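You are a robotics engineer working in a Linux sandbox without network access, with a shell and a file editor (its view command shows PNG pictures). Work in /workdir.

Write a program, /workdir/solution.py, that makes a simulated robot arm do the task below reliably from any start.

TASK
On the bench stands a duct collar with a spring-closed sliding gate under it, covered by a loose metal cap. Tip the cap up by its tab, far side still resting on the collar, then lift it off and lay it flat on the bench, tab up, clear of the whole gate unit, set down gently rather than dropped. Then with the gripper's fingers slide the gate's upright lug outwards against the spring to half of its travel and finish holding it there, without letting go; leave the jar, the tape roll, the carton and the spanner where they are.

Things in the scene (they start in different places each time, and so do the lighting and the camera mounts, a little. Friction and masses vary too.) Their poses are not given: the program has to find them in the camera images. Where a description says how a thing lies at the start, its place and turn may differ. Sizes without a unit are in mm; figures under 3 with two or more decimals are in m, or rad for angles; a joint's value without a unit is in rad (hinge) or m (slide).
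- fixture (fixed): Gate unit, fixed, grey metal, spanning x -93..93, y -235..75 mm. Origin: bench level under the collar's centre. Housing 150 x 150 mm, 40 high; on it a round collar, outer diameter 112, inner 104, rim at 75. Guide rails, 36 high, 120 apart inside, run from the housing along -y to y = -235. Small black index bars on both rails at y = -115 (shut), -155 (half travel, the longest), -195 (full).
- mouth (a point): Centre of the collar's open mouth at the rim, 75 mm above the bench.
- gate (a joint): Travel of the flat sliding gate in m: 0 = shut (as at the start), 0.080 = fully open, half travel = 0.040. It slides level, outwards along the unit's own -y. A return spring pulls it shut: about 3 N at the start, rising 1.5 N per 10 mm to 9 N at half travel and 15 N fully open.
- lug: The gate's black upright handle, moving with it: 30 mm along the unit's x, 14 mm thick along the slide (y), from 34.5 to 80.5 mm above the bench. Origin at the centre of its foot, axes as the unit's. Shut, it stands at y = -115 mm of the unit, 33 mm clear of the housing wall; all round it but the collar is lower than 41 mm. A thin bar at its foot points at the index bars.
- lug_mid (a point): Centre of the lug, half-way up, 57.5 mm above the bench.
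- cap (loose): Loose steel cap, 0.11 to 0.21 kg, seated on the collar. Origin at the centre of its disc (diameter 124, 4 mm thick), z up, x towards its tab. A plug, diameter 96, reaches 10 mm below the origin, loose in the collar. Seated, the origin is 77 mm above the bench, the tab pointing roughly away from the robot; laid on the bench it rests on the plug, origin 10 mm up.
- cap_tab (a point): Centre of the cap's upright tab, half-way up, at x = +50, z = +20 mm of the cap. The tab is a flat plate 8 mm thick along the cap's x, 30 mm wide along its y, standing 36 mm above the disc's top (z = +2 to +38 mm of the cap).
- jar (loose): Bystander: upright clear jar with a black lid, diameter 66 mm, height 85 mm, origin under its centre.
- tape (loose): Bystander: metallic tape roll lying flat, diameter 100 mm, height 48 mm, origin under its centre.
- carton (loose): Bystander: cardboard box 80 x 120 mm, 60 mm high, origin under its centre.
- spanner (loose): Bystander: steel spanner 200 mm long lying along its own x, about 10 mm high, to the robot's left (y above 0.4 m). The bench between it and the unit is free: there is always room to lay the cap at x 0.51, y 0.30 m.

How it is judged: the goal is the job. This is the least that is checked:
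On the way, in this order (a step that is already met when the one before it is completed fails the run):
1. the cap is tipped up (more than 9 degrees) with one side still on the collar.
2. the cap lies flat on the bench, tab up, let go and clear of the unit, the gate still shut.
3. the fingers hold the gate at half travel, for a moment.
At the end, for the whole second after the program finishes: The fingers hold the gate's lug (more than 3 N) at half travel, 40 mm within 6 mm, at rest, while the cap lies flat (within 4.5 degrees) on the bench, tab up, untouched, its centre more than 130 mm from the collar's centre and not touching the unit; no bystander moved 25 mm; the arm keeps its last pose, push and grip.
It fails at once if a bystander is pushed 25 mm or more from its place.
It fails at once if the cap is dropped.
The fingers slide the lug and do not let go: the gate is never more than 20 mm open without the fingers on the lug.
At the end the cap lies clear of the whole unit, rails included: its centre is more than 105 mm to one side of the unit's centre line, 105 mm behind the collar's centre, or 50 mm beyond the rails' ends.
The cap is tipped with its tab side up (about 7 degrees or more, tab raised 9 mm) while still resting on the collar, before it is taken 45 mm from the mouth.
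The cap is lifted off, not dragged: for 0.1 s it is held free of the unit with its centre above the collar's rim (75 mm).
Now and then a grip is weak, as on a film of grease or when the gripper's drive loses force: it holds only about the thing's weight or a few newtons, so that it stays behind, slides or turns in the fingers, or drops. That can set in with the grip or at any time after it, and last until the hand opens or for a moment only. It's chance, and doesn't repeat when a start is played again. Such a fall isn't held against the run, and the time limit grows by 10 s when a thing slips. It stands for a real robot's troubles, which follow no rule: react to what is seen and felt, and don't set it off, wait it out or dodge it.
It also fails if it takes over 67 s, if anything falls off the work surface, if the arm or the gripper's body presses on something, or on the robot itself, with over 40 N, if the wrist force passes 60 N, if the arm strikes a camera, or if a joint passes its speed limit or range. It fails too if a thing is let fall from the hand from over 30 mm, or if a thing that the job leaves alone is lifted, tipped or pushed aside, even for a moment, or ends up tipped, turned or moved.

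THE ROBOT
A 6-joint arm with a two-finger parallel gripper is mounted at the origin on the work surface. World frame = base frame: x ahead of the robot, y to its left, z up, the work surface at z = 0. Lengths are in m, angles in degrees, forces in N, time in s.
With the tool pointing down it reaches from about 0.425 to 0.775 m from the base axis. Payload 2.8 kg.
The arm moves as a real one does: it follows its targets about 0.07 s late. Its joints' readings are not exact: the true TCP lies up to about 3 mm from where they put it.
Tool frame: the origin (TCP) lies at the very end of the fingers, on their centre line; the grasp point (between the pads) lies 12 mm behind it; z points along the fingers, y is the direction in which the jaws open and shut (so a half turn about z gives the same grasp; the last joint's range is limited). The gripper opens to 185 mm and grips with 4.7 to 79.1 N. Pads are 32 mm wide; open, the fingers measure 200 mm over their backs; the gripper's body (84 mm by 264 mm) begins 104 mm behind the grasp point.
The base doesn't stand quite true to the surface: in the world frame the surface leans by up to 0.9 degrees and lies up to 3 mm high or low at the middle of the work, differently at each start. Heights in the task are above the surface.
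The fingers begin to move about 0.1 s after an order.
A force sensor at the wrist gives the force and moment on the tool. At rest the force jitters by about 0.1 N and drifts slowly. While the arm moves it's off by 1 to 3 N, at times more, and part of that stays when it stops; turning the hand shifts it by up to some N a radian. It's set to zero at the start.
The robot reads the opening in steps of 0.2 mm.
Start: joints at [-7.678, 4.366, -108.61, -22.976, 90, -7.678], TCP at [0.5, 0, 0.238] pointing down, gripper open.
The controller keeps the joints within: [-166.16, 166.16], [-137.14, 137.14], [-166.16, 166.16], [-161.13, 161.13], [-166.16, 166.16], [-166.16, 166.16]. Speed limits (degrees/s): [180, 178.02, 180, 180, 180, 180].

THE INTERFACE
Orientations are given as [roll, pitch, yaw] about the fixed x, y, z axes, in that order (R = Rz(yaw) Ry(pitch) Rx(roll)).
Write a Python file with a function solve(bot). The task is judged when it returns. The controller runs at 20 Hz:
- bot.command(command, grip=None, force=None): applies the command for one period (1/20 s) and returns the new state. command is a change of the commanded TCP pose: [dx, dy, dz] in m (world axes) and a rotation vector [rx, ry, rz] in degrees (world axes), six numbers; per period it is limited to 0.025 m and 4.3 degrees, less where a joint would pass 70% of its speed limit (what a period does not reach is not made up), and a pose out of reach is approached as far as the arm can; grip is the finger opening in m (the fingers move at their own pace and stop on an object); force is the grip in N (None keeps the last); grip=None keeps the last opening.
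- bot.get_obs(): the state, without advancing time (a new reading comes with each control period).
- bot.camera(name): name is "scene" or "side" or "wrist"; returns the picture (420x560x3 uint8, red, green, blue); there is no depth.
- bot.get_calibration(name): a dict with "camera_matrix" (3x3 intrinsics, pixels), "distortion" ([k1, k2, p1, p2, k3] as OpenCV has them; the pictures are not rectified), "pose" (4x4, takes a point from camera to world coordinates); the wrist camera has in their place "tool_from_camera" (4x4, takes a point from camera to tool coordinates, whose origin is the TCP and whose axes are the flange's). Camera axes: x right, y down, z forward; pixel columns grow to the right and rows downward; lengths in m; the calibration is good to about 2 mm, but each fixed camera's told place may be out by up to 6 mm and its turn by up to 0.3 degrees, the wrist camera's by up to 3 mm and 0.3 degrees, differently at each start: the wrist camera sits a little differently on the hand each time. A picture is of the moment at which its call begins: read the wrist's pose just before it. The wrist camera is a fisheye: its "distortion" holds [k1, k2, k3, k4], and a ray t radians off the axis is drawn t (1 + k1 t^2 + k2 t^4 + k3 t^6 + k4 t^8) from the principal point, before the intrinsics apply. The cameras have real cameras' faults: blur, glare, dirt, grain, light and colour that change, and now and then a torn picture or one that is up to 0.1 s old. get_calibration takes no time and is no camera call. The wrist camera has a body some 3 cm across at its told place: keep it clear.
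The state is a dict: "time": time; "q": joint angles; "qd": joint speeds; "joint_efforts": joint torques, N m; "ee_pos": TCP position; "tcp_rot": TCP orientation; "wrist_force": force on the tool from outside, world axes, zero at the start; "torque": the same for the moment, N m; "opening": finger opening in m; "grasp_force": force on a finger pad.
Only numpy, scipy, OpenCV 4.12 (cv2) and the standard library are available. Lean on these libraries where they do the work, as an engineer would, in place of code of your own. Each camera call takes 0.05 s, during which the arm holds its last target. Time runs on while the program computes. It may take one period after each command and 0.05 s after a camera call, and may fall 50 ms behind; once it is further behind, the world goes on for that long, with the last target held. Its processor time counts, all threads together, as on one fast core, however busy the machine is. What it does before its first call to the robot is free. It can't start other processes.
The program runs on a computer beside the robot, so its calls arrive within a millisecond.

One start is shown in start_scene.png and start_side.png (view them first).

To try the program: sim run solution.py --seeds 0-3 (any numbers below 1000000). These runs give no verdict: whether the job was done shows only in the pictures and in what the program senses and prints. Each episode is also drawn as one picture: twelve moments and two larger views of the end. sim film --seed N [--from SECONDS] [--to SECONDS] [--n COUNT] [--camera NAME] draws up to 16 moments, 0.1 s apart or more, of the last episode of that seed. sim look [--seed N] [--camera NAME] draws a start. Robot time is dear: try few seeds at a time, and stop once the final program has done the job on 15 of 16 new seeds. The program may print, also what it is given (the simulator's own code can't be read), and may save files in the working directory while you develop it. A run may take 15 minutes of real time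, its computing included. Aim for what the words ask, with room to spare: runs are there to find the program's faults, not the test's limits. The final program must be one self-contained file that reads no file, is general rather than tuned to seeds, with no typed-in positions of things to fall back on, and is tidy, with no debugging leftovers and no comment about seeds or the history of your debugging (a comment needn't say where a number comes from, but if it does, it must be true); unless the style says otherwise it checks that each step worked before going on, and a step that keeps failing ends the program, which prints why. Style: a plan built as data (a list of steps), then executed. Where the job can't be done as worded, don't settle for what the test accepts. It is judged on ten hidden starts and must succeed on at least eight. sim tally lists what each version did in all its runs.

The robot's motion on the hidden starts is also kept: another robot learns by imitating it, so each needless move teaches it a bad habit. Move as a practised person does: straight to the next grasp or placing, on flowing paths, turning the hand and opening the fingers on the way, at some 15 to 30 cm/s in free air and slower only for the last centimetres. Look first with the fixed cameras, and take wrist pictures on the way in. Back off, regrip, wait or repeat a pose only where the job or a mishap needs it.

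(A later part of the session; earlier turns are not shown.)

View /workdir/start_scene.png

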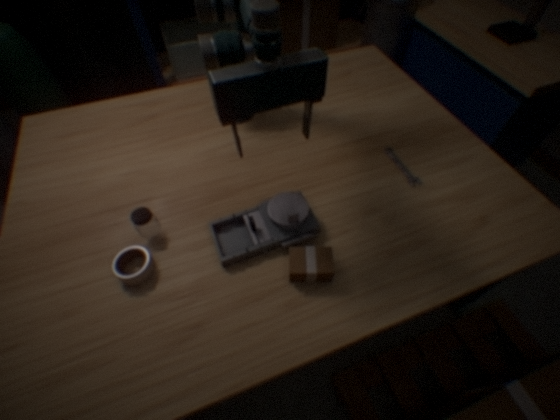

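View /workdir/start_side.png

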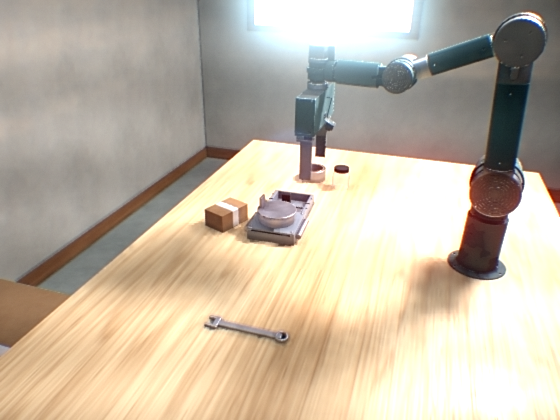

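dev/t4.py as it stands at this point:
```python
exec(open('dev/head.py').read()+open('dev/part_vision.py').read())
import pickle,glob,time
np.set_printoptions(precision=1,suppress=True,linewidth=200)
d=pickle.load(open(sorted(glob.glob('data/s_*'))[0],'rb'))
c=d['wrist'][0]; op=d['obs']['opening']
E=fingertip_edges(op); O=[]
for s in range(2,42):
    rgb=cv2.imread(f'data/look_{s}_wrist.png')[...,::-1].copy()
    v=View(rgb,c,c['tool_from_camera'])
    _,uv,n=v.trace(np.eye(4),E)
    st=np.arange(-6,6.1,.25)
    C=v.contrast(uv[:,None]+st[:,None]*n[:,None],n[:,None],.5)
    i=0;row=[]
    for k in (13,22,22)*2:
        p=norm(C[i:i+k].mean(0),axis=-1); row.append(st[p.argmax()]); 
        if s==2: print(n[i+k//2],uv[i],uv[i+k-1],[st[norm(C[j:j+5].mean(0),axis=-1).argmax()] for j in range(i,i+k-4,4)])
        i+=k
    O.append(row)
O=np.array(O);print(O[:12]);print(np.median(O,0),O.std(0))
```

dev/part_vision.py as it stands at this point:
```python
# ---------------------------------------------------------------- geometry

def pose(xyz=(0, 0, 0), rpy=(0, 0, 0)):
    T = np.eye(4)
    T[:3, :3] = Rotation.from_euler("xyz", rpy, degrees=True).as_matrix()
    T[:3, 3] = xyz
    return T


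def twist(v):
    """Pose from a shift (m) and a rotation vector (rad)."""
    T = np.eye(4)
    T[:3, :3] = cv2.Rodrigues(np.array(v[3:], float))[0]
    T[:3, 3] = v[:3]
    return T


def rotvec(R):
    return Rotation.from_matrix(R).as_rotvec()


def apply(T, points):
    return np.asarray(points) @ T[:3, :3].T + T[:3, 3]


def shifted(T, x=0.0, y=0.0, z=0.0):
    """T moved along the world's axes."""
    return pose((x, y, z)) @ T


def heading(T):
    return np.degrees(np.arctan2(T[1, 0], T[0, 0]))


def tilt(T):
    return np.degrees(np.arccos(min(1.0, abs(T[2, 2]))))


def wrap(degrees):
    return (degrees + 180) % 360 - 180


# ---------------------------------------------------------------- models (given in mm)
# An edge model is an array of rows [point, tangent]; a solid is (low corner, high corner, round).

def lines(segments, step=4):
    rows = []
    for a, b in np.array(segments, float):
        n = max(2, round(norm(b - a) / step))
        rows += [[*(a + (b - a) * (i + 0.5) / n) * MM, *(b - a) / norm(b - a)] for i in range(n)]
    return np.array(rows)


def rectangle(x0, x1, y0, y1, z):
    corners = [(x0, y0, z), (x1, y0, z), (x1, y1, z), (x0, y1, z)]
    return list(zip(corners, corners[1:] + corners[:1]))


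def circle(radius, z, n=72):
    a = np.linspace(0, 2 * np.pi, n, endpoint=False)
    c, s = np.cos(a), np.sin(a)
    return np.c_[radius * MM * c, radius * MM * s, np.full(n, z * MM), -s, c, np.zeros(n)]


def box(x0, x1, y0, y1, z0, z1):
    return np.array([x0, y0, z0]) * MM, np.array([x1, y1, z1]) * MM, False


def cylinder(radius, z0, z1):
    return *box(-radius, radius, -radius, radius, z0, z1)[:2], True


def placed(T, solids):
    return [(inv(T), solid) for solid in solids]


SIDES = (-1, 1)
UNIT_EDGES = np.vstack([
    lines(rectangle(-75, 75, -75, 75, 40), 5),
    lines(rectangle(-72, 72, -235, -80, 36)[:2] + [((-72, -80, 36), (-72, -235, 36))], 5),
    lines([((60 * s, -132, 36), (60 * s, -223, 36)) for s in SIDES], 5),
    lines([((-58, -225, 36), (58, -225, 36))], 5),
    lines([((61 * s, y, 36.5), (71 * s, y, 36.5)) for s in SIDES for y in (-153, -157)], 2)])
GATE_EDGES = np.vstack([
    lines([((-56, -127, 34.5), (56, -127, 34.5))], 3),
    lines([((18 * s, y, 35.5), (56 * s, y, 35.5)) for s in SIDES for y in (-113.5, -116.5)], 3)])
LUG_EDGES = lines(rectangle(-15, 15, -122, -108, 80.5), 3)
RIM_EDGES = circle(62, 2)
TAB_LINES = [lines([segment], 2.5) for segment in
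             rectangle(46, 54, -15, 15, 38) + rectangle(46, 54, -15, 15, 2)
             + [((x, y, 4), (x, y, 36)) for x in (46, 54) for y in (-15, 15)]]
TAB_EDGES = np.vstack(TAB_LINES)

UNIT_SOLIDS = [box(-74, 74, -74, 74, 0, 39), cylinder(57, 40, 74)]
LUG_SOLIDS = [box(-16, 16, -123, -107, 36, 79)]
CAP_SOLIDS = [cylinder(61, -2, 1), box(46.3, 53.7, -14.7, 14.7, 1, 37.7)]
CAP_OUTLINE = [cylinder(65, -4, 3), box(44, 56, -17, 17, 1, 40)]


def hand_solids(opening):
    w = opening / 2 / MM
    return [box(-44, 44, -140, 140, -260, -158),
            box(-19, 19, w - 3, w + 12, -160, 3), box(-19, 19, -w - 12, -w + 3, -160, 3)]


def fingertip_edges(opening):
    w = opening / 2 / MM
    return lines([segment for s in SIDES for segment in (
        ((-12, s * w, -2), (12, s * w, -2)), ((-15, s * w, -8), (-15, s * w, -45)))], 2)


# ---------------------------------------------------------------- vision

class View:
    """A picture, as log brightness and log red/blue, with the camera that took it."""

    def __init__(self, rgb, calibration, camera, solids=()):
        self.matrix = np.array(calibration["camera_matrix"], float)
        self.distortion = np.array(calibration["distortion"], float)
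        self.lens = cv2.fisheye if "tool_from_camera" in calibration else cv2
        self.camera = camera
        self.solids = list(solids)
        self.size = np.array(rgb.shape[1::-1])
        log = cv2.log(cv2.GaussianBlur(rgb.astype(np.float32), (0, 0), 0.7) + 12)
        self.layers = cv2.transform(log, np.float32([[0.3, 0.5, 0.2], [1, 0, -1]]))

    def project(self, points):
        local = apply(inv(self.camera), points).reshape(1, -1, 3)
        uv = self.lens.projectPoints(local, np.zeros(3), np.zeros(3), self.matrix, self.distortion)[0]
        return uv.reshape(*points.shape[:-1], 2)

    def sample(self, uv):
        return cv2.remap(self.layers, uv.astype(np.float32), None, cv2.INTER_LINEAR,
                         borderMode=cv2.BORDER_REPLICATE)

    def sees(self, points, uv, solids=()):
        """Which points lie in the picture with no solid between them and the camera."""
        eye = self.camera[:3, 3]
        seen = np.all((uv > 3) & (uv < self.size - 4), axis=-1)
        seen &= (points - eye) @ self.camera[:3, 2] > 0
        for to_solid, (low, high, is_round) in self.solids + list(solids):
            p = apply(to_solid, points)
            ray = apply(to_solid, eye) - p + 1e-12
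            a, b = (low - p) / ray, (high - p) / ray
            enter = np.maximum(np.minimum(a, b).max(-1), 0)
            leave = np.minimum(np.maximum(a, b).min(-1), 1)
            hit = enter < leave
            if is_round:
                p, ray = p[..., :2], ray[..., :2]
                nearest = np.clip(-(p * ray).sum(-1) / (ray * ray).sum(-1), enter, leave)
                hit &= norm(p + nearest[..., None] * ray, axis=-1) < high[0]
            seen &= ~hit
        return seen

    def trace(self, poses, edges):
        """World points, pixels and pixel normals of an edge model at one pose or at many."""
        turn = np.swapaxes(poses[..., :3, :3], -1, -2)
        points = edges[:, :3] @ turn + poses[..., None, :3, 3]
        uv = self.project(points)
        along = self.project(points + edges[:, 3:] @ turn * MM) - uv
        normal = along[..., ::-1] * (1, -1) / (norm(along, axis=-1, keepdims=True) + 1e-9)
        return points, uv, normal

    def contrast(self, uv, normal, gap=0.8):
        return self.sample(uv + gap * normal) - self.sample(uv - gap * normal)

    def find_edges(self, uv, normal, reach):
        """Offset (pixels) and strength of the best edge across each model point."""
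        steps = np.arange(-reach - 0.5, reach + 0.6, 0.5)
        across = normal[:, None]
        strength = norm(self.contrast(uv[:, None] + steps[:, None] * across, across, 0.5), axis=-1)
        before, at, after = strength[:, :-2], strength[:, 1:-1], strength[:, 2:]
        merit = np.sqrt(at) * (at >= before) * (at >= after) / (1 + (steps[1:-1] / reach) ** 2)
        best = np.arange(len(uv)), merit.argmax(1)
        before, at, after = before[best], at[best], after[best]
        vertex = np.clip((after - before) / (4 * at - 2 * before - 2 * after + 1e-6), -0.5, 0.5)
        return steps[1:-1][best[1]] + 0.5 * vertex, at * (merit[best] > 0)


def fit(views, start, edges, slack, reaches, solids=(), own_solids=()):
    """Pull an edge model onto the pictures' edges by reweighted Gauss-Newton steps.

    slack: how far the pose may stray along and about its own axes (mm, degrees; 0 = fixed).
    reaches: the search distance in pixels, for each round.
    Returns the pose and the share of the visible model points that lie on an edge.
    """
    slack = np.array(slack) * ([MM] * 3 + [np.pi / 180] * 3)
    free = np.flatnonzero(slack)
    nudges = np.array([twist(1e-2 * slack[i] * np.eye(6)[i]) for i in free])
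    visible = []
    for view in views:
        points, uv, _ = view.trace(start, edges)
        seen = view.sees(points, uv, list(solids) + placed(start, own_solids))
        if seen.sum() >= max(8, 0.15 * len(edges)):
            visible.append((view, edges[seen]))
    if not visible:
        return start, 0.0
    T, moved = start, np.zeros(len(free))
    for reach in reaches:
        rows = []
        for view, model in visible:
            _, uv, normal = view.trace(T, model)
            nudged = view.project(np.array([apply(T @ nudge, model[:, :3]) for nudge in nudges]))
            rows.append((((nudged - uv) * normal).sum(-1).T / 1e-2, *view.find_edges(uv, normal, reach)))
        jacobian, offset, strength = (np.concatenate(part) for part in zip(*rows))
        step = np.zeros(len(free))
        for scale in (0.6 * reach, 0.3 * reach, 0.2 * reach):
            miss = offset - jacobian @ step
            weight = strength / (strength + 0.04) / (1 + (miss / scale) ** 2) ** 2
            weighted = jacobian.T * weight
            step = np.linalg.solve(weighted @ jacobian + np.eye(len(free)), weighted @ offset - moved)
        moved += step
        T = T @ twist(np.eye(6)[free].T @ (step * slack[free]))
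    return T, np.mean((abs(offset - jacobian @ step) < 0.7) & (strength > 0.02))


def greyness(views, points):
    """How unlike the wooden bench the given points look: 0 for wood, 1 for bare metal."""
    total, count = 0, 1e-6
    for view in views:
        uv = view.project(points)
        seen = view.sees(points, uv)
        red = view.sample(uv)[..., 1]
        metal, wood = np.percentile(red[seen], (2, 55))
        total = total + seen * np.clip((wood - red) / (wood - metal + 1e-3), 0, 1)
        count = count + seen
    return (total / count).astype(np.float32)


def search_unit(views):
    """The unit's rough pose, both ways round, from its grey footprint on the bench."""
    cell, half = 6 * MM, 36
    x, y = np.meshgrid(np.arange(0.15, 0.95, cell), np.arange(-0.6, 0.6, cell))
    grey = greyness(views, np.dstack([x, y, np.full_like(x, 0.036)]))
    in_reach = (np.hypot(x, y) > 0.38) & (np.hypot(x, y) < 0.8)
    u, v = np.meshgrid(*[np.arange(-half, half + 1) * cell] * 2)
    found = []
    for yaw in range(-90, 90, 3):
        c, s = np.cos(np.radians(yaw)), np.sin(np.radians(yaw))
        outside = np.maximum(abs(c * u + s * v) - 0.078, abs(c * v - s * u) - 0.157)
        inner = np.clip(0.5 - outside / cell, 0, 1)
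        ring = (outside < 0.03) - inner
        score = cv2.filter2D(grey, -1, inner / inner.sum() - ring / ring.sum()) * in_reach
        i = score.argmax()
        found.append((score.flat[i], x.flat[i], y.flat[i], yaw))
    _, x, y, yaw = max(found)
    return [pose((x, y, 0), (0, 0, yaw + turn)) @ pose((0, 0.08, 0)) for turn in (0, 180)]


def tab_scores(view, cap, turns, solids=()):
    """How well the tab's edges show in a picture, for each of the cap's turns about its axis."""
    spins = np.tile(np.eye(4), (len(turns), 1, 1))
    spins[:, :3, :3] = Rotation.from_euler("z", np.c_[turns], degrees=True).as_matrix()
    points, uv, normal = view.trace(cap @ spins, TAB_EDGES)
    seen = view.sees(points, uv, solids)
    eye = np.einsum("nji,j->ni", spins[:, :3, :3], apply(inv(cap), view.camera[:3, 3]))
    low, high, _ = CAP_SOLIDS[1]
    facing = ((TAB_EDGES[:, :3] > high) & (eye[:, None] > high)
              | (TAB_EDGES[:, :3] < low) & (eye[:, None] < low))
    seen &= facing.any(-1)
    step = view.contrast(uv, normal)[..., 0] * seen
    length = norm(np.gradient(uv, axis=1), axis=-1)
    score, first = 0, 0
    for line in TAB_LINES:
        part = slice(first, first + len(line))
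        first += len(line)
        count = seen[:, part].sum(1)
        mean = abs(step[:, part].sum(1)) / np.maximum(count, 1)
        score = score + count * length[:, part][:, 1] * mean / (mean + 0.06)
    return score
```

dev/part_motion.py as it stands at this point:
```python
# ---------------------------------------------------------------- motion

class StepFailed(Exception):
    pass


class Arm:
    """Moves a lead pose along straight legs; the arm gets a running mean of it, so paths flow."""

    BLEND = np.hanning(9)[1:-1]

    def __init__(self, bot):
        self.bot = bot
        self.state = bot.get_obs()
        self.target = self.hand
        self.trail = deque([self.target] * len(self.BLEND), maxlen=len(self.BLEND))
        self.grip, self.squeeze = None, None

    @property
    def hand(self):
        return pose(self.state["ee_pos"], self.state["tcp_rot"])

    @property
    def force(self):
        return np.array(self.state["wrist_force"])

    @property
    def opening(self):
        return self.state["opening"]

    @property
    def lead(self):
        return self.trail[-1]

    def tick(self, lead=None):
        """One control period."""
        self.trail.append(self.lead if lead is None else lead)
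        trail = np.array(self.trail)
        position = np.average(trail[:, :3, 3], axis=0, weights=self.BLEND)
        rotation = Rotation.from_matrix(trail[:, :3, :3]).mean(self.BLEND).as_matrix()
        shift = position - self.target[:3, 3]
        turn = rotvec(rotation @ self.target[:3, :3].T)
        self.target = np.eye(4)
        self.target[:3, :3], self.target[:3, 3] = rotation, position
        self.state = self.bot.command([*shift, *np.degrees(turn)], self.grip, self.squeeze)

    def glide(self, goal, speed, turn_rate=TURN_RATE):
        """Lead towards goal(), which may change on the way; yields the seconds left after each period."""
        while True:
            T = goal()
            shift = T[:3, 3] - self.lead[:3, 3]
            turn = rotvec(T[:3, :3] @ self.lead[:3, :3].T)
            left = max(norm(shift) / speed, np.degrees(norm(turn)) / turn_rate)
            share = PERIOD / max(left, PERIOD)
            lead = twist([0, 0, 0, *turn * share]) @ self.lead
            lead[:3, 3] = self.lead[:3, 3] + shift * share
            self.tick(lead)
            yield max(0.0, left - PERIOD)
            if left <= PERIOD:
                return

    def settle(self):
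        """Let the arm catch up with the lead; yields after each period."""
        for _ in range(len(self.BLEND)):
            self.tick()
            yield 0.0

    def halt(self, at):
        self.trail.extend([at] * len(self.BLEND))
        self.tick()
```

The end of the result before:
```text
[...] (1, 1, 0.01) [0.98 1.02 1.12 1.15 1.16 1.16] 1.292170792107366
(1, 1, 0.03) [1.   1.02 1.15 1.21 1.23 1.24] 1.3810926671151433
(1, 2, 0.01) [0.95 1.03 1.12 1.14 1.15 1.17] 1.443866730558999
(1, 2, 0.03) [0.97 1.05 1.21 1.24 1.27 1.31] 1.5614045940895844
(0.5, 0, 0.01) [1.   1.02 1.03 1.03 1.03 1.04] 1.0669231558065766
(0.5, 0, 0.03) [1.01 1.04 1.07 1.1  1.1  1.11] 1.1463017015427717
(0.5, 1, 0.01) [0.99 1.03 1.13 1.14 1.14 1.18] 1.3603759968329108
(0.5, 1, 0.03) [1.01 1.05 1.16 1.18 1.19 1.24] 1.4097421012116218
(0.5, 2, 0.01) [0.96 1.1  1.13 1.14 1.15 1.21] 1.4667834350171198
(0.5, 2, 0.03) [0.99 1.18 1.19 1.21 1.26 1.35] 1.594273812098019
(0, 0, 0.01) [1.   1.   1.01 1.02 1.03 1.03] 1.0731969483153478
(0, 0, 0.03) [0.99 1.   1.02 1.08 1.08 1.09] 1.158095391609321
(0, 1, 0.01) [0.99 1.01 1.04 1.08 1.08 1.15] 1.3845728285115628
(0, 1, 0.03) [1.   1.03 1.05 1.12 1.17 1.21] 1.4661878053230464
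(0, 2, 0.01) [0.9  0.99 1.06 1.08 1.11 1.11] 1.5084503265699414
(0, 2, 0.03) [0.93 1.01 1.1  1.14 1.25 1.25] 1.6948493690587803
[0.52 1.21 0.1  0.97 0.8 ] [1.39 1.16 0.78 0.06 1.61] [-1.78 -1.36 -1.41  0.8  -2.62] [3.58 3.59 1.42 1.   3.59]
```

```bash
cd /workdir; cat > dev/head.py <<'E'
"""Tip the cap off the duct collar, lay it on the bench, then hold the gate at half travel.

The unit is found by its grey footprint in the fixed scene camera, and edge models of the unit,
the cap and the gate are then fitted to wrist pictures. Contacts are felt with the wrist sensor.
The job itself is the list PLAN at the end of the file. Units: m, degrees, N, s.
"""
from collections import Counter, deque, namedtuple

import cv2
import numpy as np
from numpy.linalg import inv, norm
from scipy.spatial.transform import Rotation

MM = 1e-3
PERIOD = 0.05
FAST, NEAR, SLIDE, TOUCH = 0.27, 0.12, 0.06, 0.016   # speeds: free air, close in, gate, set-down
TURN_RATE = 72
JAWS_OPEN = 0.042
CAP_SQUEEZE, LUG_SQUEEZE = 25, 22
TIP_ANGLE, TIP_TIME, TIP_PRESS = 16, 0.9, 2.5
FREE_SPOT = np.array([0.51, 0.30])                   # bench that the task keeps free for the cap
HALF_TRAVEL = 0.040
TRIES = 4


E
python3 - <<'E'
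s=open('dev/part_vision.py').read()
i=s.index('def tab_scores')
s=s[:i]+'''def find_unit(views, wrist):
    """The unit's pose, cap on and gate shut, and the quality of the fit."""
    edges = np.vstack([UNIT_EDGES, GATE_EDGES, LUG_EDGES, circle(62, 79)])
    solids = UNIT_SOLIDS + LUG_SOLIDS + [cylinder(61, 75, 78)]

    def best_of(starts):
        fits = [fit([wrist], T, edges, (10, 10, 3, 0.5, 0.5, 4), WIDE, own_solids=solids) for T in starts]
        return max(fits, key=lambda result: result[1])

    rough = search_unit(views)
    unit, quality = best_of(rough)
    if quality < 0.75:
        unit, quality = best_of([unit] + [
            T @ pose((x, y - 0.08, 0), (0, 0, yaw)) @ pose((0, 0.08, 0))
            for T in rough for x in (-0.008, 0.008) for y in (-0.008, 0.008) for yaw in (-4, 4)])
    return unit, quality


def tab_scores(view, cap, turns, solids=()):
    """How well the tab's edges show in a picture, for each of the cap's turns about its axis."""
    spins = np.tile(np.eye(4), (len(turns), 1, 1))
    spins[:, :3, :3] = Rotation.from_euler("z", np.c_[turns], degrees=True).as_matrix()
    eye = apply(inv(cap), view.camera[:3, 3]) @ spins[:, :3, :3]
    low, high, _ = CAP_SOLIDS[1]
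    score = 0
    for line, weight in zip(TAB_LINES, [1] * 4 + [0.5] * 8):
        points, uv, normal = view.trace(cap @ spins, line)
        inner = line[len(line) // 2, :3]
        facing = ((inner > high) & (eye > high) | (inner < low) & (eye < low)).any(-1)
        seen = (view.sees(points, uv, solids) & facing[:, None])[..., None]
        profile = np.stack([view.sample(uv + d * normal)[..., 0] for d in (-1.2, -0.4, 0.4, 1.2)], -1)
        steps, count = np.diff(profile) * seen, np.maximum(seen.sum((1, 2)), 1)
        steady = (steps.sum(1) ** 2).sum(-1) / count ** 2
        total = (steps ** 2).sum((1, 2)) / count
        score = score + weight * count * norm(uv[:, 1] - uv[:, 0], axis=-1) * steady / (total + 1e-3)
    return score


def lead_of_best(scores, turns):
    """The best turn, and its score over that of the best clearly different turn."""
    best = turns[scores.argmax()]
    return best, scores.max() / (scores[abs(wrap(turns - best)) > 10].max() + 1e-6)


def search_discs(view, around, unit):
    """Rough poses of disc-shaped outlines near a place, at the heights where the cap could rest."""
    cell, half = 2.5 * MM, 28
    x, y = np.meshgrid(*[c + np.arange(-90, 91) * cell for c in around])
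    u, v = np.meshgrid(*[np.arange(-half, half + 1) * cell] * 2)
    bearing = np.arctan2(v, u)
    ring = np.exp(-((np.hypot(u, v) - 0.0605) / 0.003) ** 2)
    found = []
    for height in (0.012, 0.032, 0.055, 0.082):
        points = np.dstack([x, y, np.full_like(x, unit[2, 3] + height)])
        uv = view.project(points)
        gy, gx = np.gradient(view.sample(uv), axis=(0, 1))
        scale = view.sees(points, uv) / ((gx ** 2 + gy ** 2).sum(-1) + 1e-3)
        score = (cv2.filter2D((gx ** 2 - gy ** 2).sum(-1) * scale, -1, ring * np.cos(2 * bearing))
                 + cv2.filter2D(2 * (gx * gy).sum(-1) * scale, -1, ring * np.sin(2 * bearing)))
        peaks = np.flatnonzero(score == cv2.dilate(score, np.ones((7, 7))))
        found += [pose(points.reshape(-1, 3)[i] - (0, 0, 0.002))
                  for i in peaks[np.argsort(-score.flat[peaks])[:2]]]
    return found


def find_loose_cap(views, around, unit):
    """The cap wherever it has come to rest near a place, tab up; and the quality of the fit."""
    solids = placed(unit, UNIT_SOLIDS + LUG_SOLIDS)
    leans = [(0, 0, 0), (18, 0, 0), (-18, 0, 0), (0, 18, 0), (0, -18, 0)]
    fits = [fit(views, T @ pose(rpy=lean), RIM_EDGES, (15, 15, 15, 15, 15, 0), WIDE)
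            for T in search_discs(views[-1], around, unit) for lean in leans]
    best = max(fits, key=lambda result: result[1])[0]
    cap, quality = fit(views, best, RIM_EDGES, (5, 5, 5, 5, 5, 0), NARROW, solids)
    turns = np.arange(-180, 180, 1.5)
    turn, lead = lead_of_best(sum(tab_scores(view, cap, turns, solids) for view in views), turns)
    return cap @ pose(rpy=(0, 0, turn)), quality * (lead > 1.1)


def gate_travel(view, unit):
    """The gate's travel, from where its end and its pointer bar show between the rails."""
    travels = np.arange(-0.004, 0.07, 0.0005)
    points, uv, normal = view.trace(np.array([unit @ pose((0, -t, 0)) for t in travels]), GATE_EDGES)
    seen = view.sees(points, uv)
    darkening = view.contrast(uv, normal)[..., 0] * GATE_SHADE * seen
    return travels[(np.clip(darkening, -0.3, 0.3).sum(1) / np.maximum(seen.sum(1), 10)).argmax()]


'''
s=s.replace('''GATE_EDGES = np.vstack([
    lines([((-56, -127, 34.5), (56, -127, 34.5))], 3),
    lines([((18 * s, y, 35.5), (56 * s, y, 35.5)) for s in SIDES for y in (-113.5, -116.5)], 3)])
''','''GATE_EDGES = lines([((x, y, z), (x + 38, y, z)) for x in (-56, 18)
                    for y, z in ((-113.5, 35.5), (-116.5, 35.5), (-127, 34.5))], 3)
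GATE_SHADE = np.select([GATE_EDGES[:, 1] > -0.115, GATE_EDGES[:, 1] > -0.12], [1, -1], 0.5)
''').replace('TAB_EDGES = np.vstack(TAB_LINES)\n','').replace('CAP_OUTLINE = [cylinder(65, -4, 3), box(44, 56, -17, 17, 1, 40)]\n','')
s=s.replace('''# ---------------------------------------------------------------- vision
''','''# ---------------------------------------------------------------- vision

WIDE, NARROW = (8, 6, 4, 3, 2, 2), (4, 3, 2)

''')
open('dev/part_vision.py','w').write(s)
E
cat > dev/part_motion.py <<'E'
# ---------------------------------------------------------------- motion

class StepFailed(Exception):
    pass


def require(condition, otherwise):
    if not condition:
        raise StepFailed(otherwise)


class Arm:
    """A lead pose runs along straight legs and the arm gets its running mean, so that paths flow."""

    BLEND = np.hanning(9)[1:-1]

    def __init__(self, bot):
        self.bot = bot
        self.state = bot.get_obs()
        self.target = self.hand
        self.trail = deque([self.target] * len(self.BLEND), maxlen=len(self.BLEND))
        self.grip = self.squeeze = None

    @property
    def hand(self):
        return pose(self.state["ee_pos"], self.state["tcp_rot"])

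    @property
    def force(self):
        return np.array(self.state["wrist_force"])

    @property
    def opening(self):
        return self.state["opening"]

    @property
    def lead(self):
        return self.trail[-1]

    def tick(self, lead=None):
        """One control period."""
        self.trail.append(self.lead if lead is None else lead)
        trail, last = np.array(self.trail), self.target
        self.target = np.eye(4)
        self.target[:3, 3] = np.average(trail[:, :3, 3], axis=0, weights=self.BLEND)
        self.target[:3, :3] = Rotation.from_matrix(trail[:, :3, :3]).mean(self.BLEND).as_matrix()
        shift, turn = between(last, self.target)
        self.state = self.bot.command([*shift, *np.degrees(turn)], self.grip, self.squeeze)

    def glide(self, goal, speed):
        """Lead to a pose, or to what a function returns each period; yields the periods gone by."""
        for period in count(1):
            shift, turn = between(self.lead, goal() if callable(goal) else goal)
            periods = max(norm(shift) / speed, np.degrees(norm(turn)) / TURN_RATE) / PERIOD
            share = 1 / max(periods, 1)
            lead = twist([0, 0, 0, *turn * share]) @ self.lead
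            lead[:3, 3] = self.lead[:3, 3] + shift * share
            self.tick(lead)
            yield period
            if periods <= 1:
                return

    def wait(self, periods=len(BLEND)):
        """Keep the lead where it is; by default until the arm has caught up with it."""
        for period in range(periods):
            self.tick()
            yield period + 1

    def give(self, shift):
        """Shift the path at once, to yield to a force."""
        self.trail.extend([shifted(T, *shift) for T in self.trail])

    def halt(self):
        """Stop where the hand is."""
        self.trail.extend([self.hand] * len(self.BLEND))
        self.tick()


def finish(*motions, watch=None):
    for _ in chain(*motions):
        if watch:
            watch()


E
python3 - <<'E'
s=open('dev/part_vision.py').read()
s=s.replace('''def rotvec(R):
    return Rotation.from_matrix(R).as_rotvec()
''','''def between(A, B):
    """Shift (m) and rotation vector (rad) that take pose A to pose B, in world axes."""
    return B[:3, 3] - A[:3, 3], Rotation.from_matrix(B[:3, :3] @ A[:3, :3].T).as_rotvec()
''')
open('dev/part_vision.py','w').write(s)
s=open('dev/head.py').read()
s=s.replace("namedtuple\n","namedtuple\nfrom itertools import chain, count\n")
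open('dev/head.py','w').write(s)
E
cat > dev/part_job.py <<'E'
# ---------------------------------------------------------------- the job

SEAT = pose((0, 0, 0.077))            # the seated cap, in the unit's frame
TAB_GRIP = pose((0.05, 0, 0.011))     # where the fingertips go, in the cap's frame
LUG_GRIP = pose((0, -0.115, 0.052))   # and in the unit's
TAB_HEADINGS = np.arange(-80, 80.1, 1.5)


def clearance(unit, xy):
    """Gap between the unit's outline and a cap centred at xy."""
    x, y, _ = apply(inv(unit), [*xy, unit[2, 3]])
    return min(np.hypot(max(abs(x) - width, 0), max(front - y, y - back, 0))
               for width, front, back in ((0.075, -0.235, 0.075), (0.093, -0.056, 0.056))) - 0.062


class Job:
    """What is known about the scene, and the actions that the plan is made of."""

    def __init__(self, bot):
        self.bot, self.arm = bot, Arm(bot)
        self.wrist = bot.get_calibration("wrist")
        self.mount = np.array(self.wrist["tool_from_camera"])
        self.unit = self.cap = None
        self.tab_votes = None     # evidence for the tab's heading, while the cap is untouched
        self.held = None          # the cap's pose in the tool frame
        self.cap_laid = False
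        self.rest_force = np.zeros(3)

    # -- seeing

    def look(self):
        self.arm.state = self.bot.get_obs()
        hand = self.arm.hand
        return View(self.bot.camera("wrist"), self.wrist, hand @ self.mount,
                    placed(hand, hand_solids(self.arm.opening)))

    def refit_unit(self, view, capped=False):
        """The unit as one picture shows it, or None."""
        edges, solids = UNIT_EDGES, UNIT_SOLIDS + LUG_SOLIDS
        if capped:
            edges, solids = np.vstack([edges, circle(62, 79)]), solids + [cylinder(61, 75, 78)]
        unit, quality = fit([view], self.unit, edges, (6, 6, 6, 0.3, 0.3, 2), WIDE, own_solids=solids)
        return unit if quality > 0.6 else None

    def place_unit(self, unit):
        """Take over a fit's place and heading, but not its height: the picture may be a little old."""
        self.unit = pose((*unit[:2, 3], self.unit[2, 3]), (0, 0, heading(unit)))

    def see_seated_cap(self, view, unit):
        """Add a picture's evidence on the tab; returns whether its heading is now beyond doubt."""
        cap, quality = fit([view], unit @ SEAT, RIM_EDGES, (2, 2, 1, 0, 0, 0), NARROW)
        if quality > 0.5:
            self.tab_votes = self.tab_votes + tab_scores(view, cap, TAB_HEADINGS - heading(cap))
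        else:
            cap = unit @ SEAT
        tab_heading, lead = lead_of_best(self.tab_votes, TAB_HEADINGS)
        self.cap = pose((*cap[:2, 3], (self.unit @ SEAT)[2, 3]), (0, 0, tab_heading))
        return lead > 1.15

    def see_held_cap(self):
        """Measure how the cap sits between the fingers; returns its pose in the world."""
        view = self.look()
        hand = self.arm.hand
        rim = RIM_EDGES - [*TAB_GRIP[:3, 3], 0, 0, 0]
        tab, quality = fit([view], hand @ self.held @ TAB_GRIP, rim, (0.5, 3, 5, 3, 3, 0), WIDE)
        require(quality > 0.5, "the cap has shifted in the fingers")
        self.held = inv(hand) @ tab @ inv(TAB_GRIP)
        return hand @ self.held

    def cap_is_on_collar(self):
        x, y, z = apply(inv(self.unit), self.cap[:3, 3])
        return np.hypot(x, y) < 0.03 and z > 0.07

    def cap_is_in_place(self):
        return (tilt(self.cap) < 4 and self.cap[2, 3] - self.unit[2, 3] < 0.022
                and clearance(self.unit, self.cap[:2, 3]) > 0.004)

    # -- feeling

    def holds(self, thickness):
        return abs(self.arm.opening - thickness) < 0.004 and self.arm.state["grasp_force"] > 1

    def watch_free(self):
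        require(norm(self.arm.force - self.rest_force) < 15, "the hand met something")

    def watch_cap(self):
        require(self.arm.opening > 0.004, "the cap slipped out of the fingers")
        require(norm(self.arm.force - self.rest_force) < 25, "the cap is caught on something")

    def close_on(self, thickness, squeeze):
        self.arm.grip, self.arm.squeeze = 0.0, squeeze
        for _ in self.arm.wait(16):
            if self.holds(thickness) and self.arm.state["grasp_force"] > 0.8 * squeeze:
                break
        require(self.holds(thickness), f"the fingers closed to {self.arm.opening / MM:.0f} mm")

    def open_fingers(self):
        self.arm.grip = JAWS_OPEN
        for _ in self.arm.wait(12):
            if self.arm.opening > 0.018 and self.arm.state["grasp_force"] < 0.5:
                break

    def lower_until_touch(self, depth, speed):
        """Returns whether something was met within the depth."""
        recent = deque(maxlen=12)
        for period in self.arm.glide(shifted(self.arm.lead, z=-depth), speed):
            recent.append(self.arm.force[2])
            if recent[-1] - np.median(recent) > 3 or recent[-1] - self.rest_force[2] > 4:
                self.arm.halt()
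                return True
            require(self.arm.opening > 0.004, "the cap slipped out of the fingers")
        return False

    def jaw_turn(self, frame, choices):
        """Of the hand's turns about a frame's z, the one that is nearest and within the last joint's range."""
        now, joint = heading(self.arm.lead), self.arm.state["q"][5]

        def cost(turn):
            change = wrap(heading(frame) + turn - now)
            return abs(change) + 360 * (abs(joint - change) > 135)

        return pose(rpy=(180, 0, min(choices, key=cost)))

    def descend(self, goal, height, correct):
        """Come down on goal() from above, letting correct() refine it from a picture on the way."""
        def funnel():
            T = goal()
            aside = norm(apply(inv(T), self.arm.target[:3, 3])[:2])
            return T @ pose((0, 0, -height * (corrected and aside > 0.008)))

        corrected = False
        finish(self.arm.glide(goal() @ pose((0, 0, -height)), FAST),
               self.arm.glide(goal() @ pose((0, 0, -height + 0.025)), NEAR), watch=self.watch_free)
        correct()
        corrected = True
        while norm(between(self.arm.lead, goal())[0]) > 1e-4:
            finish(self.arm.glide(funnel, NEAR), watch=self.watch_free)
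        finish(self.arm.wait(4), watch=self.watch_free)

    # -- steps

    def survey(self):
        arm, fixed = self.arm, self.bot.get_calibration("scene")
        hand = placed(arm.hand, hand_solids(arm.opening))
        scene = View(self.bot.camera("scene"), fixed, np.array(fixed["pose"]), hand)
        rgb = self.bot.camera("wrist")
        error, quality = fit([View(rgb, self.wrist, self.mount)], np.eye(4),
                             fingertip_edges(arm.opening), (3, 3, 1, 0, 0, 0), (6, 4, 2))
        if quality > 0.7:
            self.mount = inv(error) @ self.mount
        wrist = View(rgb, self.wrist, arm.hand @ self.mount, hand)
        self.unit, quality = find_unit([scene, wrist], wrist)
        require(quality > 0.6, "the gate unit was not found in the pictures")
        self.tab_votes = np.zeros(len(TAB_HEADINGS))
        self.see_seated_cap(wrist, self.unit)
        self.place_unit(self.unit)

    def reach_tab(self, hover):
        def correct():
            if self.tab_votes is None:
                return
            for _ in range(TRIES):
                view = self.look()
                unit = self.refit_unit(view, capped=True)
                if unit is not None:
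                    self.place_unit(unit)
                    if self.see_seated_cap(view, unit):
                        return
                finish(self.arm.wait(4))
            raise StepFailed("the tab cannot be made out")

        self.arm.grip = JAWS_OPEN
        grip = TAB_GRIP @ self.jaw_turn(self.cap, (-90, 90))
        self.descend(lambda: self.cap @ grip, hover, correct)

    def grip_tab(self):
        self.tab_votes = None
        self.held = inv(self.arm.lead) @ self.cap
        self.rest_force = self.arm.force
        self.close_on(0.008, CAP_SQUEEZE)

    def tip_cap(self, angle):
        """Swing the cap up about the far side of the rim, pressing that side lightly on the collar."""
        arm = self.arm
        start = arm.lead
        hinge = pose(apply(self.unit, (0, 0, 0.075)), (0, 0, heading(self.cap))) @ pose((-0.056, 0, 0))
        periods, sink, pressed = round(TIP_TIME / PERIOD), 0.0, deque(maxlen=3)

        def swung(share):
            return shifted(hinge @ pose(rpy=(0, -angle * share, 0)) @ inv(hinge) @ start,
                           z=-sink - 0.0015 * share)

        try:
            for period in range(1, periods + 25):
                arm.tick(swung(min(1, period / periods)))
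                self.watch_cap()
                pressed.append(arm.force[2] - self.rest_force[2])
                if period > 5:
                    more = np.clip(0.07 * (TIP_PRESS - pressed[-1]), -0.4, 0.3) * MM
                    sink += more
                    arm.give((0, 0, -more))
                if period >= periods + 4 and min(pressed) > 0.3 * TIP_PRESS:
                    break
            require(min(pressed) > 0, "the cap's far side is not on the collar")
            require(self.see_held_cap()[2, 0] > np.sin(np.radians(11)), "the cap did not tip")
        except StepFailed:
            if arm.opening > 0.004:
                for share in np.linspace(min(1, period / periods), 0, 12):
                    sink *= 0.8
                    arm.tick(swung(share))
                finish(arm.wait())
            raise

    def carry_cap(self, lift):
        """Straight up out of the collar, over the unit, and down towards the free spot."""
        arm, bench = self.arm, self.unit[2, 3]
        spots = [FREE_SPOT + (x, y) for x in np.arange(-0.08, 0.081, 0.005) for y in (0, 0.01)]
        spot = min(spots, key=lambda p: norm(p - FREE_SPOT) + 10 * max(0, 0.015 - clearance(self.unit, p)))
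        turn = 0.5 * wrap(heading(self.lug_pose(0)) - heading(arm.lead))
        laid = pose((*spot, bench + 0.010), (0, 0, heading(arm.lead @ self.held) + turn))
        way = np.linspace((arm.lead @ self.held)[:2, 3], spot, 30)
        clear = next((i for i, p in enumerate(way) if clearance(self.unit, p) > 0.01), len(way) - 1)
        over = pose((*way[clear], bench + 0.105), (0, 0, heading(laid) - turn * (1 - clear / len(way))))
        raised = shifted(arm.lead, z=max(lift, bench + 0.108 - (arm.lead @ self.held)[2, 3]))
        finish(arm.glide(raised, NEAR), arm.glide(over @ inv(self.held), FAST), watch=self.watch_cap)
        self.cap = laid
        finish(arm.glide(shifted(laid, z=0.04) @ inv(self.held), FAST * 0.8), watch=self.watch_cap)

    def set_cap_down(self):
        self.see_held_cap()
        finish(self.arm.glide(shifted(self.cap, z=0.009) @ inv(self.held), 0.08), watch=self.watch_cap)
        require(self.lower_until_touch(0.025, TOUCH), "the cap did not meet the bench")
        self.cap = self.arm.hand @ self.held

    def leave_cap(self):
        self.open_fingers()
        self.rest_force = self.arm.force
        finish(self.arm.glide(shifted(self.arm.lead, z=0.085), 0.2), watch=self.watch_free)
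        cap, quality = fit([self.look()], self.cap, RIM_EDGES, (5, 5, 8, 2, 2, 0), WIDE)
        self.cap = cap
        require(quality > 0.5 and self.cap_is_in_place(), "the cap does not lie flat and clear")
        self.cap_laid = True

    def lug_pose(self, travel):
        return self.unit @ pose((0, -travel, 0)) @ LUG_GRIP @ self.jaw_turn(self.unit, (0, 180))

    def reach_lug(self, hover):
        def correct():
            unit = self.refit_unit(self.look())
            if unit is not None and norm(unit[:2, 3] - self.unit[:2, 3]) < 0.006:
                self.place_unit(unit)

        self.arm.grip = JAWS_OPEN
        self.descend(lambda: self.lug_pose(0), hover, correct)

    def grip_lug(self):
        self.rest_force = self.arm.force
        self.close_on(0.014, LUG_SQUEEZE)

    def push_lug(self, distance):
        """Move along the slide, yielding to the forces across it."""
        arm, along = self.arm, -self.unit[:3, 1]
        goal = shifted(arm.lead, *along * distance)
        for _ in chain(arm.glide(lambda: goal, SLIDE), arm.wait(9)):
            force = arm.force - self.rest_force
            require(self.holds(0.014), "the lug slipped in the fingers")
            require(abs(force @ along) < 25, "the gate is stuck")
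            shift = np.clip(0.015 * (force - along * (force @ along)), -0.3, 0.3) * MM
            arm.give(shift)
            goal = shifted(goal, *shift)

    def slide_gate(self, travel):
        arm_flex = 0.002
        self.push_lug(travel + arm_flex)
        for _ in range(TRIES):
            view = self.look()
            unit = self.refit_unit(view)
            if unit is None:
                continue
            short = travel - gate_travel(view, unit)
            require(abs(short) < 0.012, "the gate did not follow the fingers")
            if abs(short) < 0.002:
                require(self.holds(0.014), "the lug slipped in the fingers")
                print(f"Holding the gate at {(travel - short) / MM:.1f} mm.")
                return
            self.push_lug(short)
        raise StepFailed("the gate's travel cannot be confirmed")

    # -- recoveries

    def find_cap_again(self):
        """Put down whatever is still held, rise, and look for the cap from two places."""
        arm = self.arm
        arm.halt()
        around = (self.cap if self.held is None else arm.hand @ self.held)[:2, 3]
        if arm.grip == 0 and arm.opening > 0.004:
            with suppress(StepFailed):
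                self.lower_until_touch(0.12, 0.03)
        self.open_fingers()
        self.held = self.tab_votes = None
        above = pose((*around, self.unit[2, 3] + 0.19), (180, 0, heading(arm.lead)))
        finish(arm.glide(shifted(arm.lead, z=0.04), NEAR))
        views = []
        for side in (0.05, -0.05):
            finish(arm.glide(above @ pose((-0.03, side, 0)), FAST), arm.wait(9))
            views.append(self.look())
        self.rest_force = arm.force
        cap, quality = find_loose_cap(views, around, self.unit)
        require(quality > 0.55, "the cap cannot be found tab up")
        self.cap = cap
        self.cap_laid = self.cap_is_in_place()

    def release_lug(self):
        """Let the gate run shut against the fingers, and only then let go and rise."""
        arm = self.arm
        arm.halt()
        if arm.grip == 0:
            back = apply(inv(self.unit), arm.lead[:3, 3])[1] - LUG_GRIP[1, 3]
            finish(arm.glide(shifted(arm.lead, *-self.unit[:3, 1] * back), SLIDE), arm.wait(5))
        self.open_fingers()
        finish(arm.glide(shifted(arm.lead, z=0.05), NEAR))


# ---------------------------------------------------------------- the plan

Step = namedtuple("Step", "name action settings needed recovery resume_at")


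def always(job):
    return True


def cap_not_laid(job):
    return not job.cap_laid


def cap_on_collar(job):
    return not job.cap_laid and job.cap_is_on_collar()


REGRIP_CAP = Job.find_cap_again, "reach the tab"
REGRIP_LUG = Job.release_lug, "reach the lug"
PLAN = [
    Step("survey the bench", Job.survey, {}, always, None, "survey the bench"),
    Step("reach the tab", Job.reach_tab, {"hover": 0.075}, cap_not_laid, *REGRIP_CAP),
    Step("grip the tab", Job.grip_tab, {}, cap_not_laid, *REGRIP_CAP),
    Step("tip the cap", Job.tip_cap, {"angle": TIP_ANGLE}, cap_on_collar, *REGRIP_CAP),
    Step("carry the cap", Job.carry_cap, {"lift": 0.022}, cap_not_laid, *REGRIP_CAP),
    Step("set the cap down", Job.set_cap_down, {}, cap_not_laid, *REGRIP_CAP),
    Step("leave the cap", Job.leave_cap, {}, cap_not_laid, *REGRIP_CAP),
    Step("reach the lug", Job.reach_lug, {"hover": 0.07}, always, *REGRIP_LUG),
    Step("grip the lug", Job.grip_lug, {}, always, *REGRIP_LUG),
    Step("slide the gate", Job.slide_gate, {"travel": HALF_TRAVEL}, always, *REGRIP_LUG),
]


def solve(bot):
    job, failures, index = Job(bot), Counter(), 0
    recovery = None
    while index < len(PLAN):
        step = PLAN[index]
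        try:
            if recovery:
                recovery(job)
                recovery = None
            if step.needed(job):
                step.action(job, **step.settings)
            index += 1
        except StepFailed as reason:
            failures[step.name] += 1
            print(f"Could not {step.name}: {reason}.")
            if failures[step.name] >= TRIES:
                job.arm.halt()
                print(f"Giving up after {TRIES} tries.")
                return
            recovery = step.recovery
            index = [s.name for s in PLAN].index(step.resume_at)
E
sed -i 's/^from itertools/from contextlib import suppress\nfrom itertools/' dev/head.py
cat >> dev/rec.py <<'E'
def _wrap():
    _np.set_printoptions(precision=1,suppress=True,linewidth=200,floatmode='fixed')
    def d(T): return '%s h%.1f t%.1f'%(T[:3,3]*1e3,heading(T),tilt(T))
    def mk(st):
        def a(job,**k):
            job.bot.mark(st.name); st.action(job,**k)
            if st.name.split()[0] in('survey','leave') or st.name=='reach the tab': print('  %.2f'%job.arm.state['time'],st.name,'U',d(job.unit),'C',d(job.cap))
        return st._replace(action=a)
    PLAN[:]=[mk(s) for s in PLAN]
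    sh=Job.see_held_cap
    def see(job):
        h=job.held; r=sh(job); print('  %.2f held'%job.arm.state['time'],d(inv(TAB_GRIP)@inv(h)@job.held@TAB_GRIP),'tilt %.1f F %.1f'%(tilt(r),job.arm.force[2]-job.rest_force[2])); return r
    Job.see_held_cap=see
    fc=Job.find_cap_again
    def fca(job):
        job.bot.mark('RECOVER'); fc(job); print('  %.2f found'%job.arm.state['time'],d(job.cap),job.cap_laid)
    PLAN[:]=[s._replace(recovery=fca) if s.recovery is fc else s for s in PLAN]
    lb=lead_of_best
    def l(s,t):
        r=lb(s,t); print('    tab %.0f lead %.2f'%r); return r
    globals()['lead_of_best']=l
_wrap()
E
cat > dev/build.sh <<'E'
cd /workdir; cat dev/head.py dev/part_vision.py dev/part_motion.py dev/part_job.py > solution.py; cat solution.py dev/rec.py > dev/traced.py
E
sh dev/build.sh; sim run dev/traced.py --seeds 11-12
```

```text
seed 11: ran (12.77 s, 0.12 s of it while the program computed)
  peaks (forces smoothed over 0.04 s; joint_speed as a share of its limit): {'wrist_N': 17.23, 'joint_speed': 0.44}
  printed:
        tab -44 lead 1.41
      0.00 survey the bench U [593.2 -77.7  -0.7] h-26.1 t0.0 C [592.7 -76.3  76.3] h-44.0 t0.0
        tab -42 lead 1.32
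      1.88 reach the tab U [594.0 -76.3  -0.7] h-26.6 t0.0 C [593.4 -75.3  76.3] h-42.5 t0.0
      3.33 held [-0.0  0.4 -1.1] h0.0 t1.2 tilt 16.1 F 4.1
      5.17 held [ 0.0  0.1 -0.6] h-0.0 t0.7 tilt 0.3 F -0.2
      7.42 leave the cap U [594.0 -76.3  -0.7] h-26.6 t0.0 C [511.9 300.2   3.7] h-79.6 t1.2
    Holding the gate at 41.5 mm.
    /workdir/data/r_1799213702932.pkl
seed 12: ran (11.58 s, 0.23 s of it while the program computed)
  peaks (forces smoothed over 0.04 s; joint_speed as a share of its limit): {'wrist_N': 17.62, 'joint_speed': 0.39}
  printed:
        tab -16 lead 1.39
      0.00 survey the bench U [416.9 162.1  -0.6] h5.3 t0.0 C [416.3 162.0  76.4] h-15.5 t0.0
        tab -11 lead 2.42
      2.33 reach the tab U [415.5 162.2  -0.6] h6.4 t0.0 C [414.7 162.1  76.4] h-11.0 t0.0
      3.78 held [ 0.1 -1.5  1.1] h-0.0 t2.7 tilt 15.0 F 4.5
      4.93 held [-0.1  0.1 -1.3] h-0.0 t1.5 tilt 1.9 F 0.1
      6.83 leave the cap U [415.5 162.2  -0.6] h6.4 t0.0 C [527.5 310.5  15.9] h-47.3 t1.5
    Holding the gate at 39.5 mm.
    /workdir/data/r_1799213702996.pkl
seed 11 drawn, picture: /workdir/pics/film_5_11.png
seed 12 drawn, picture: /workdir/pics/film_5_12.png
2 run
```

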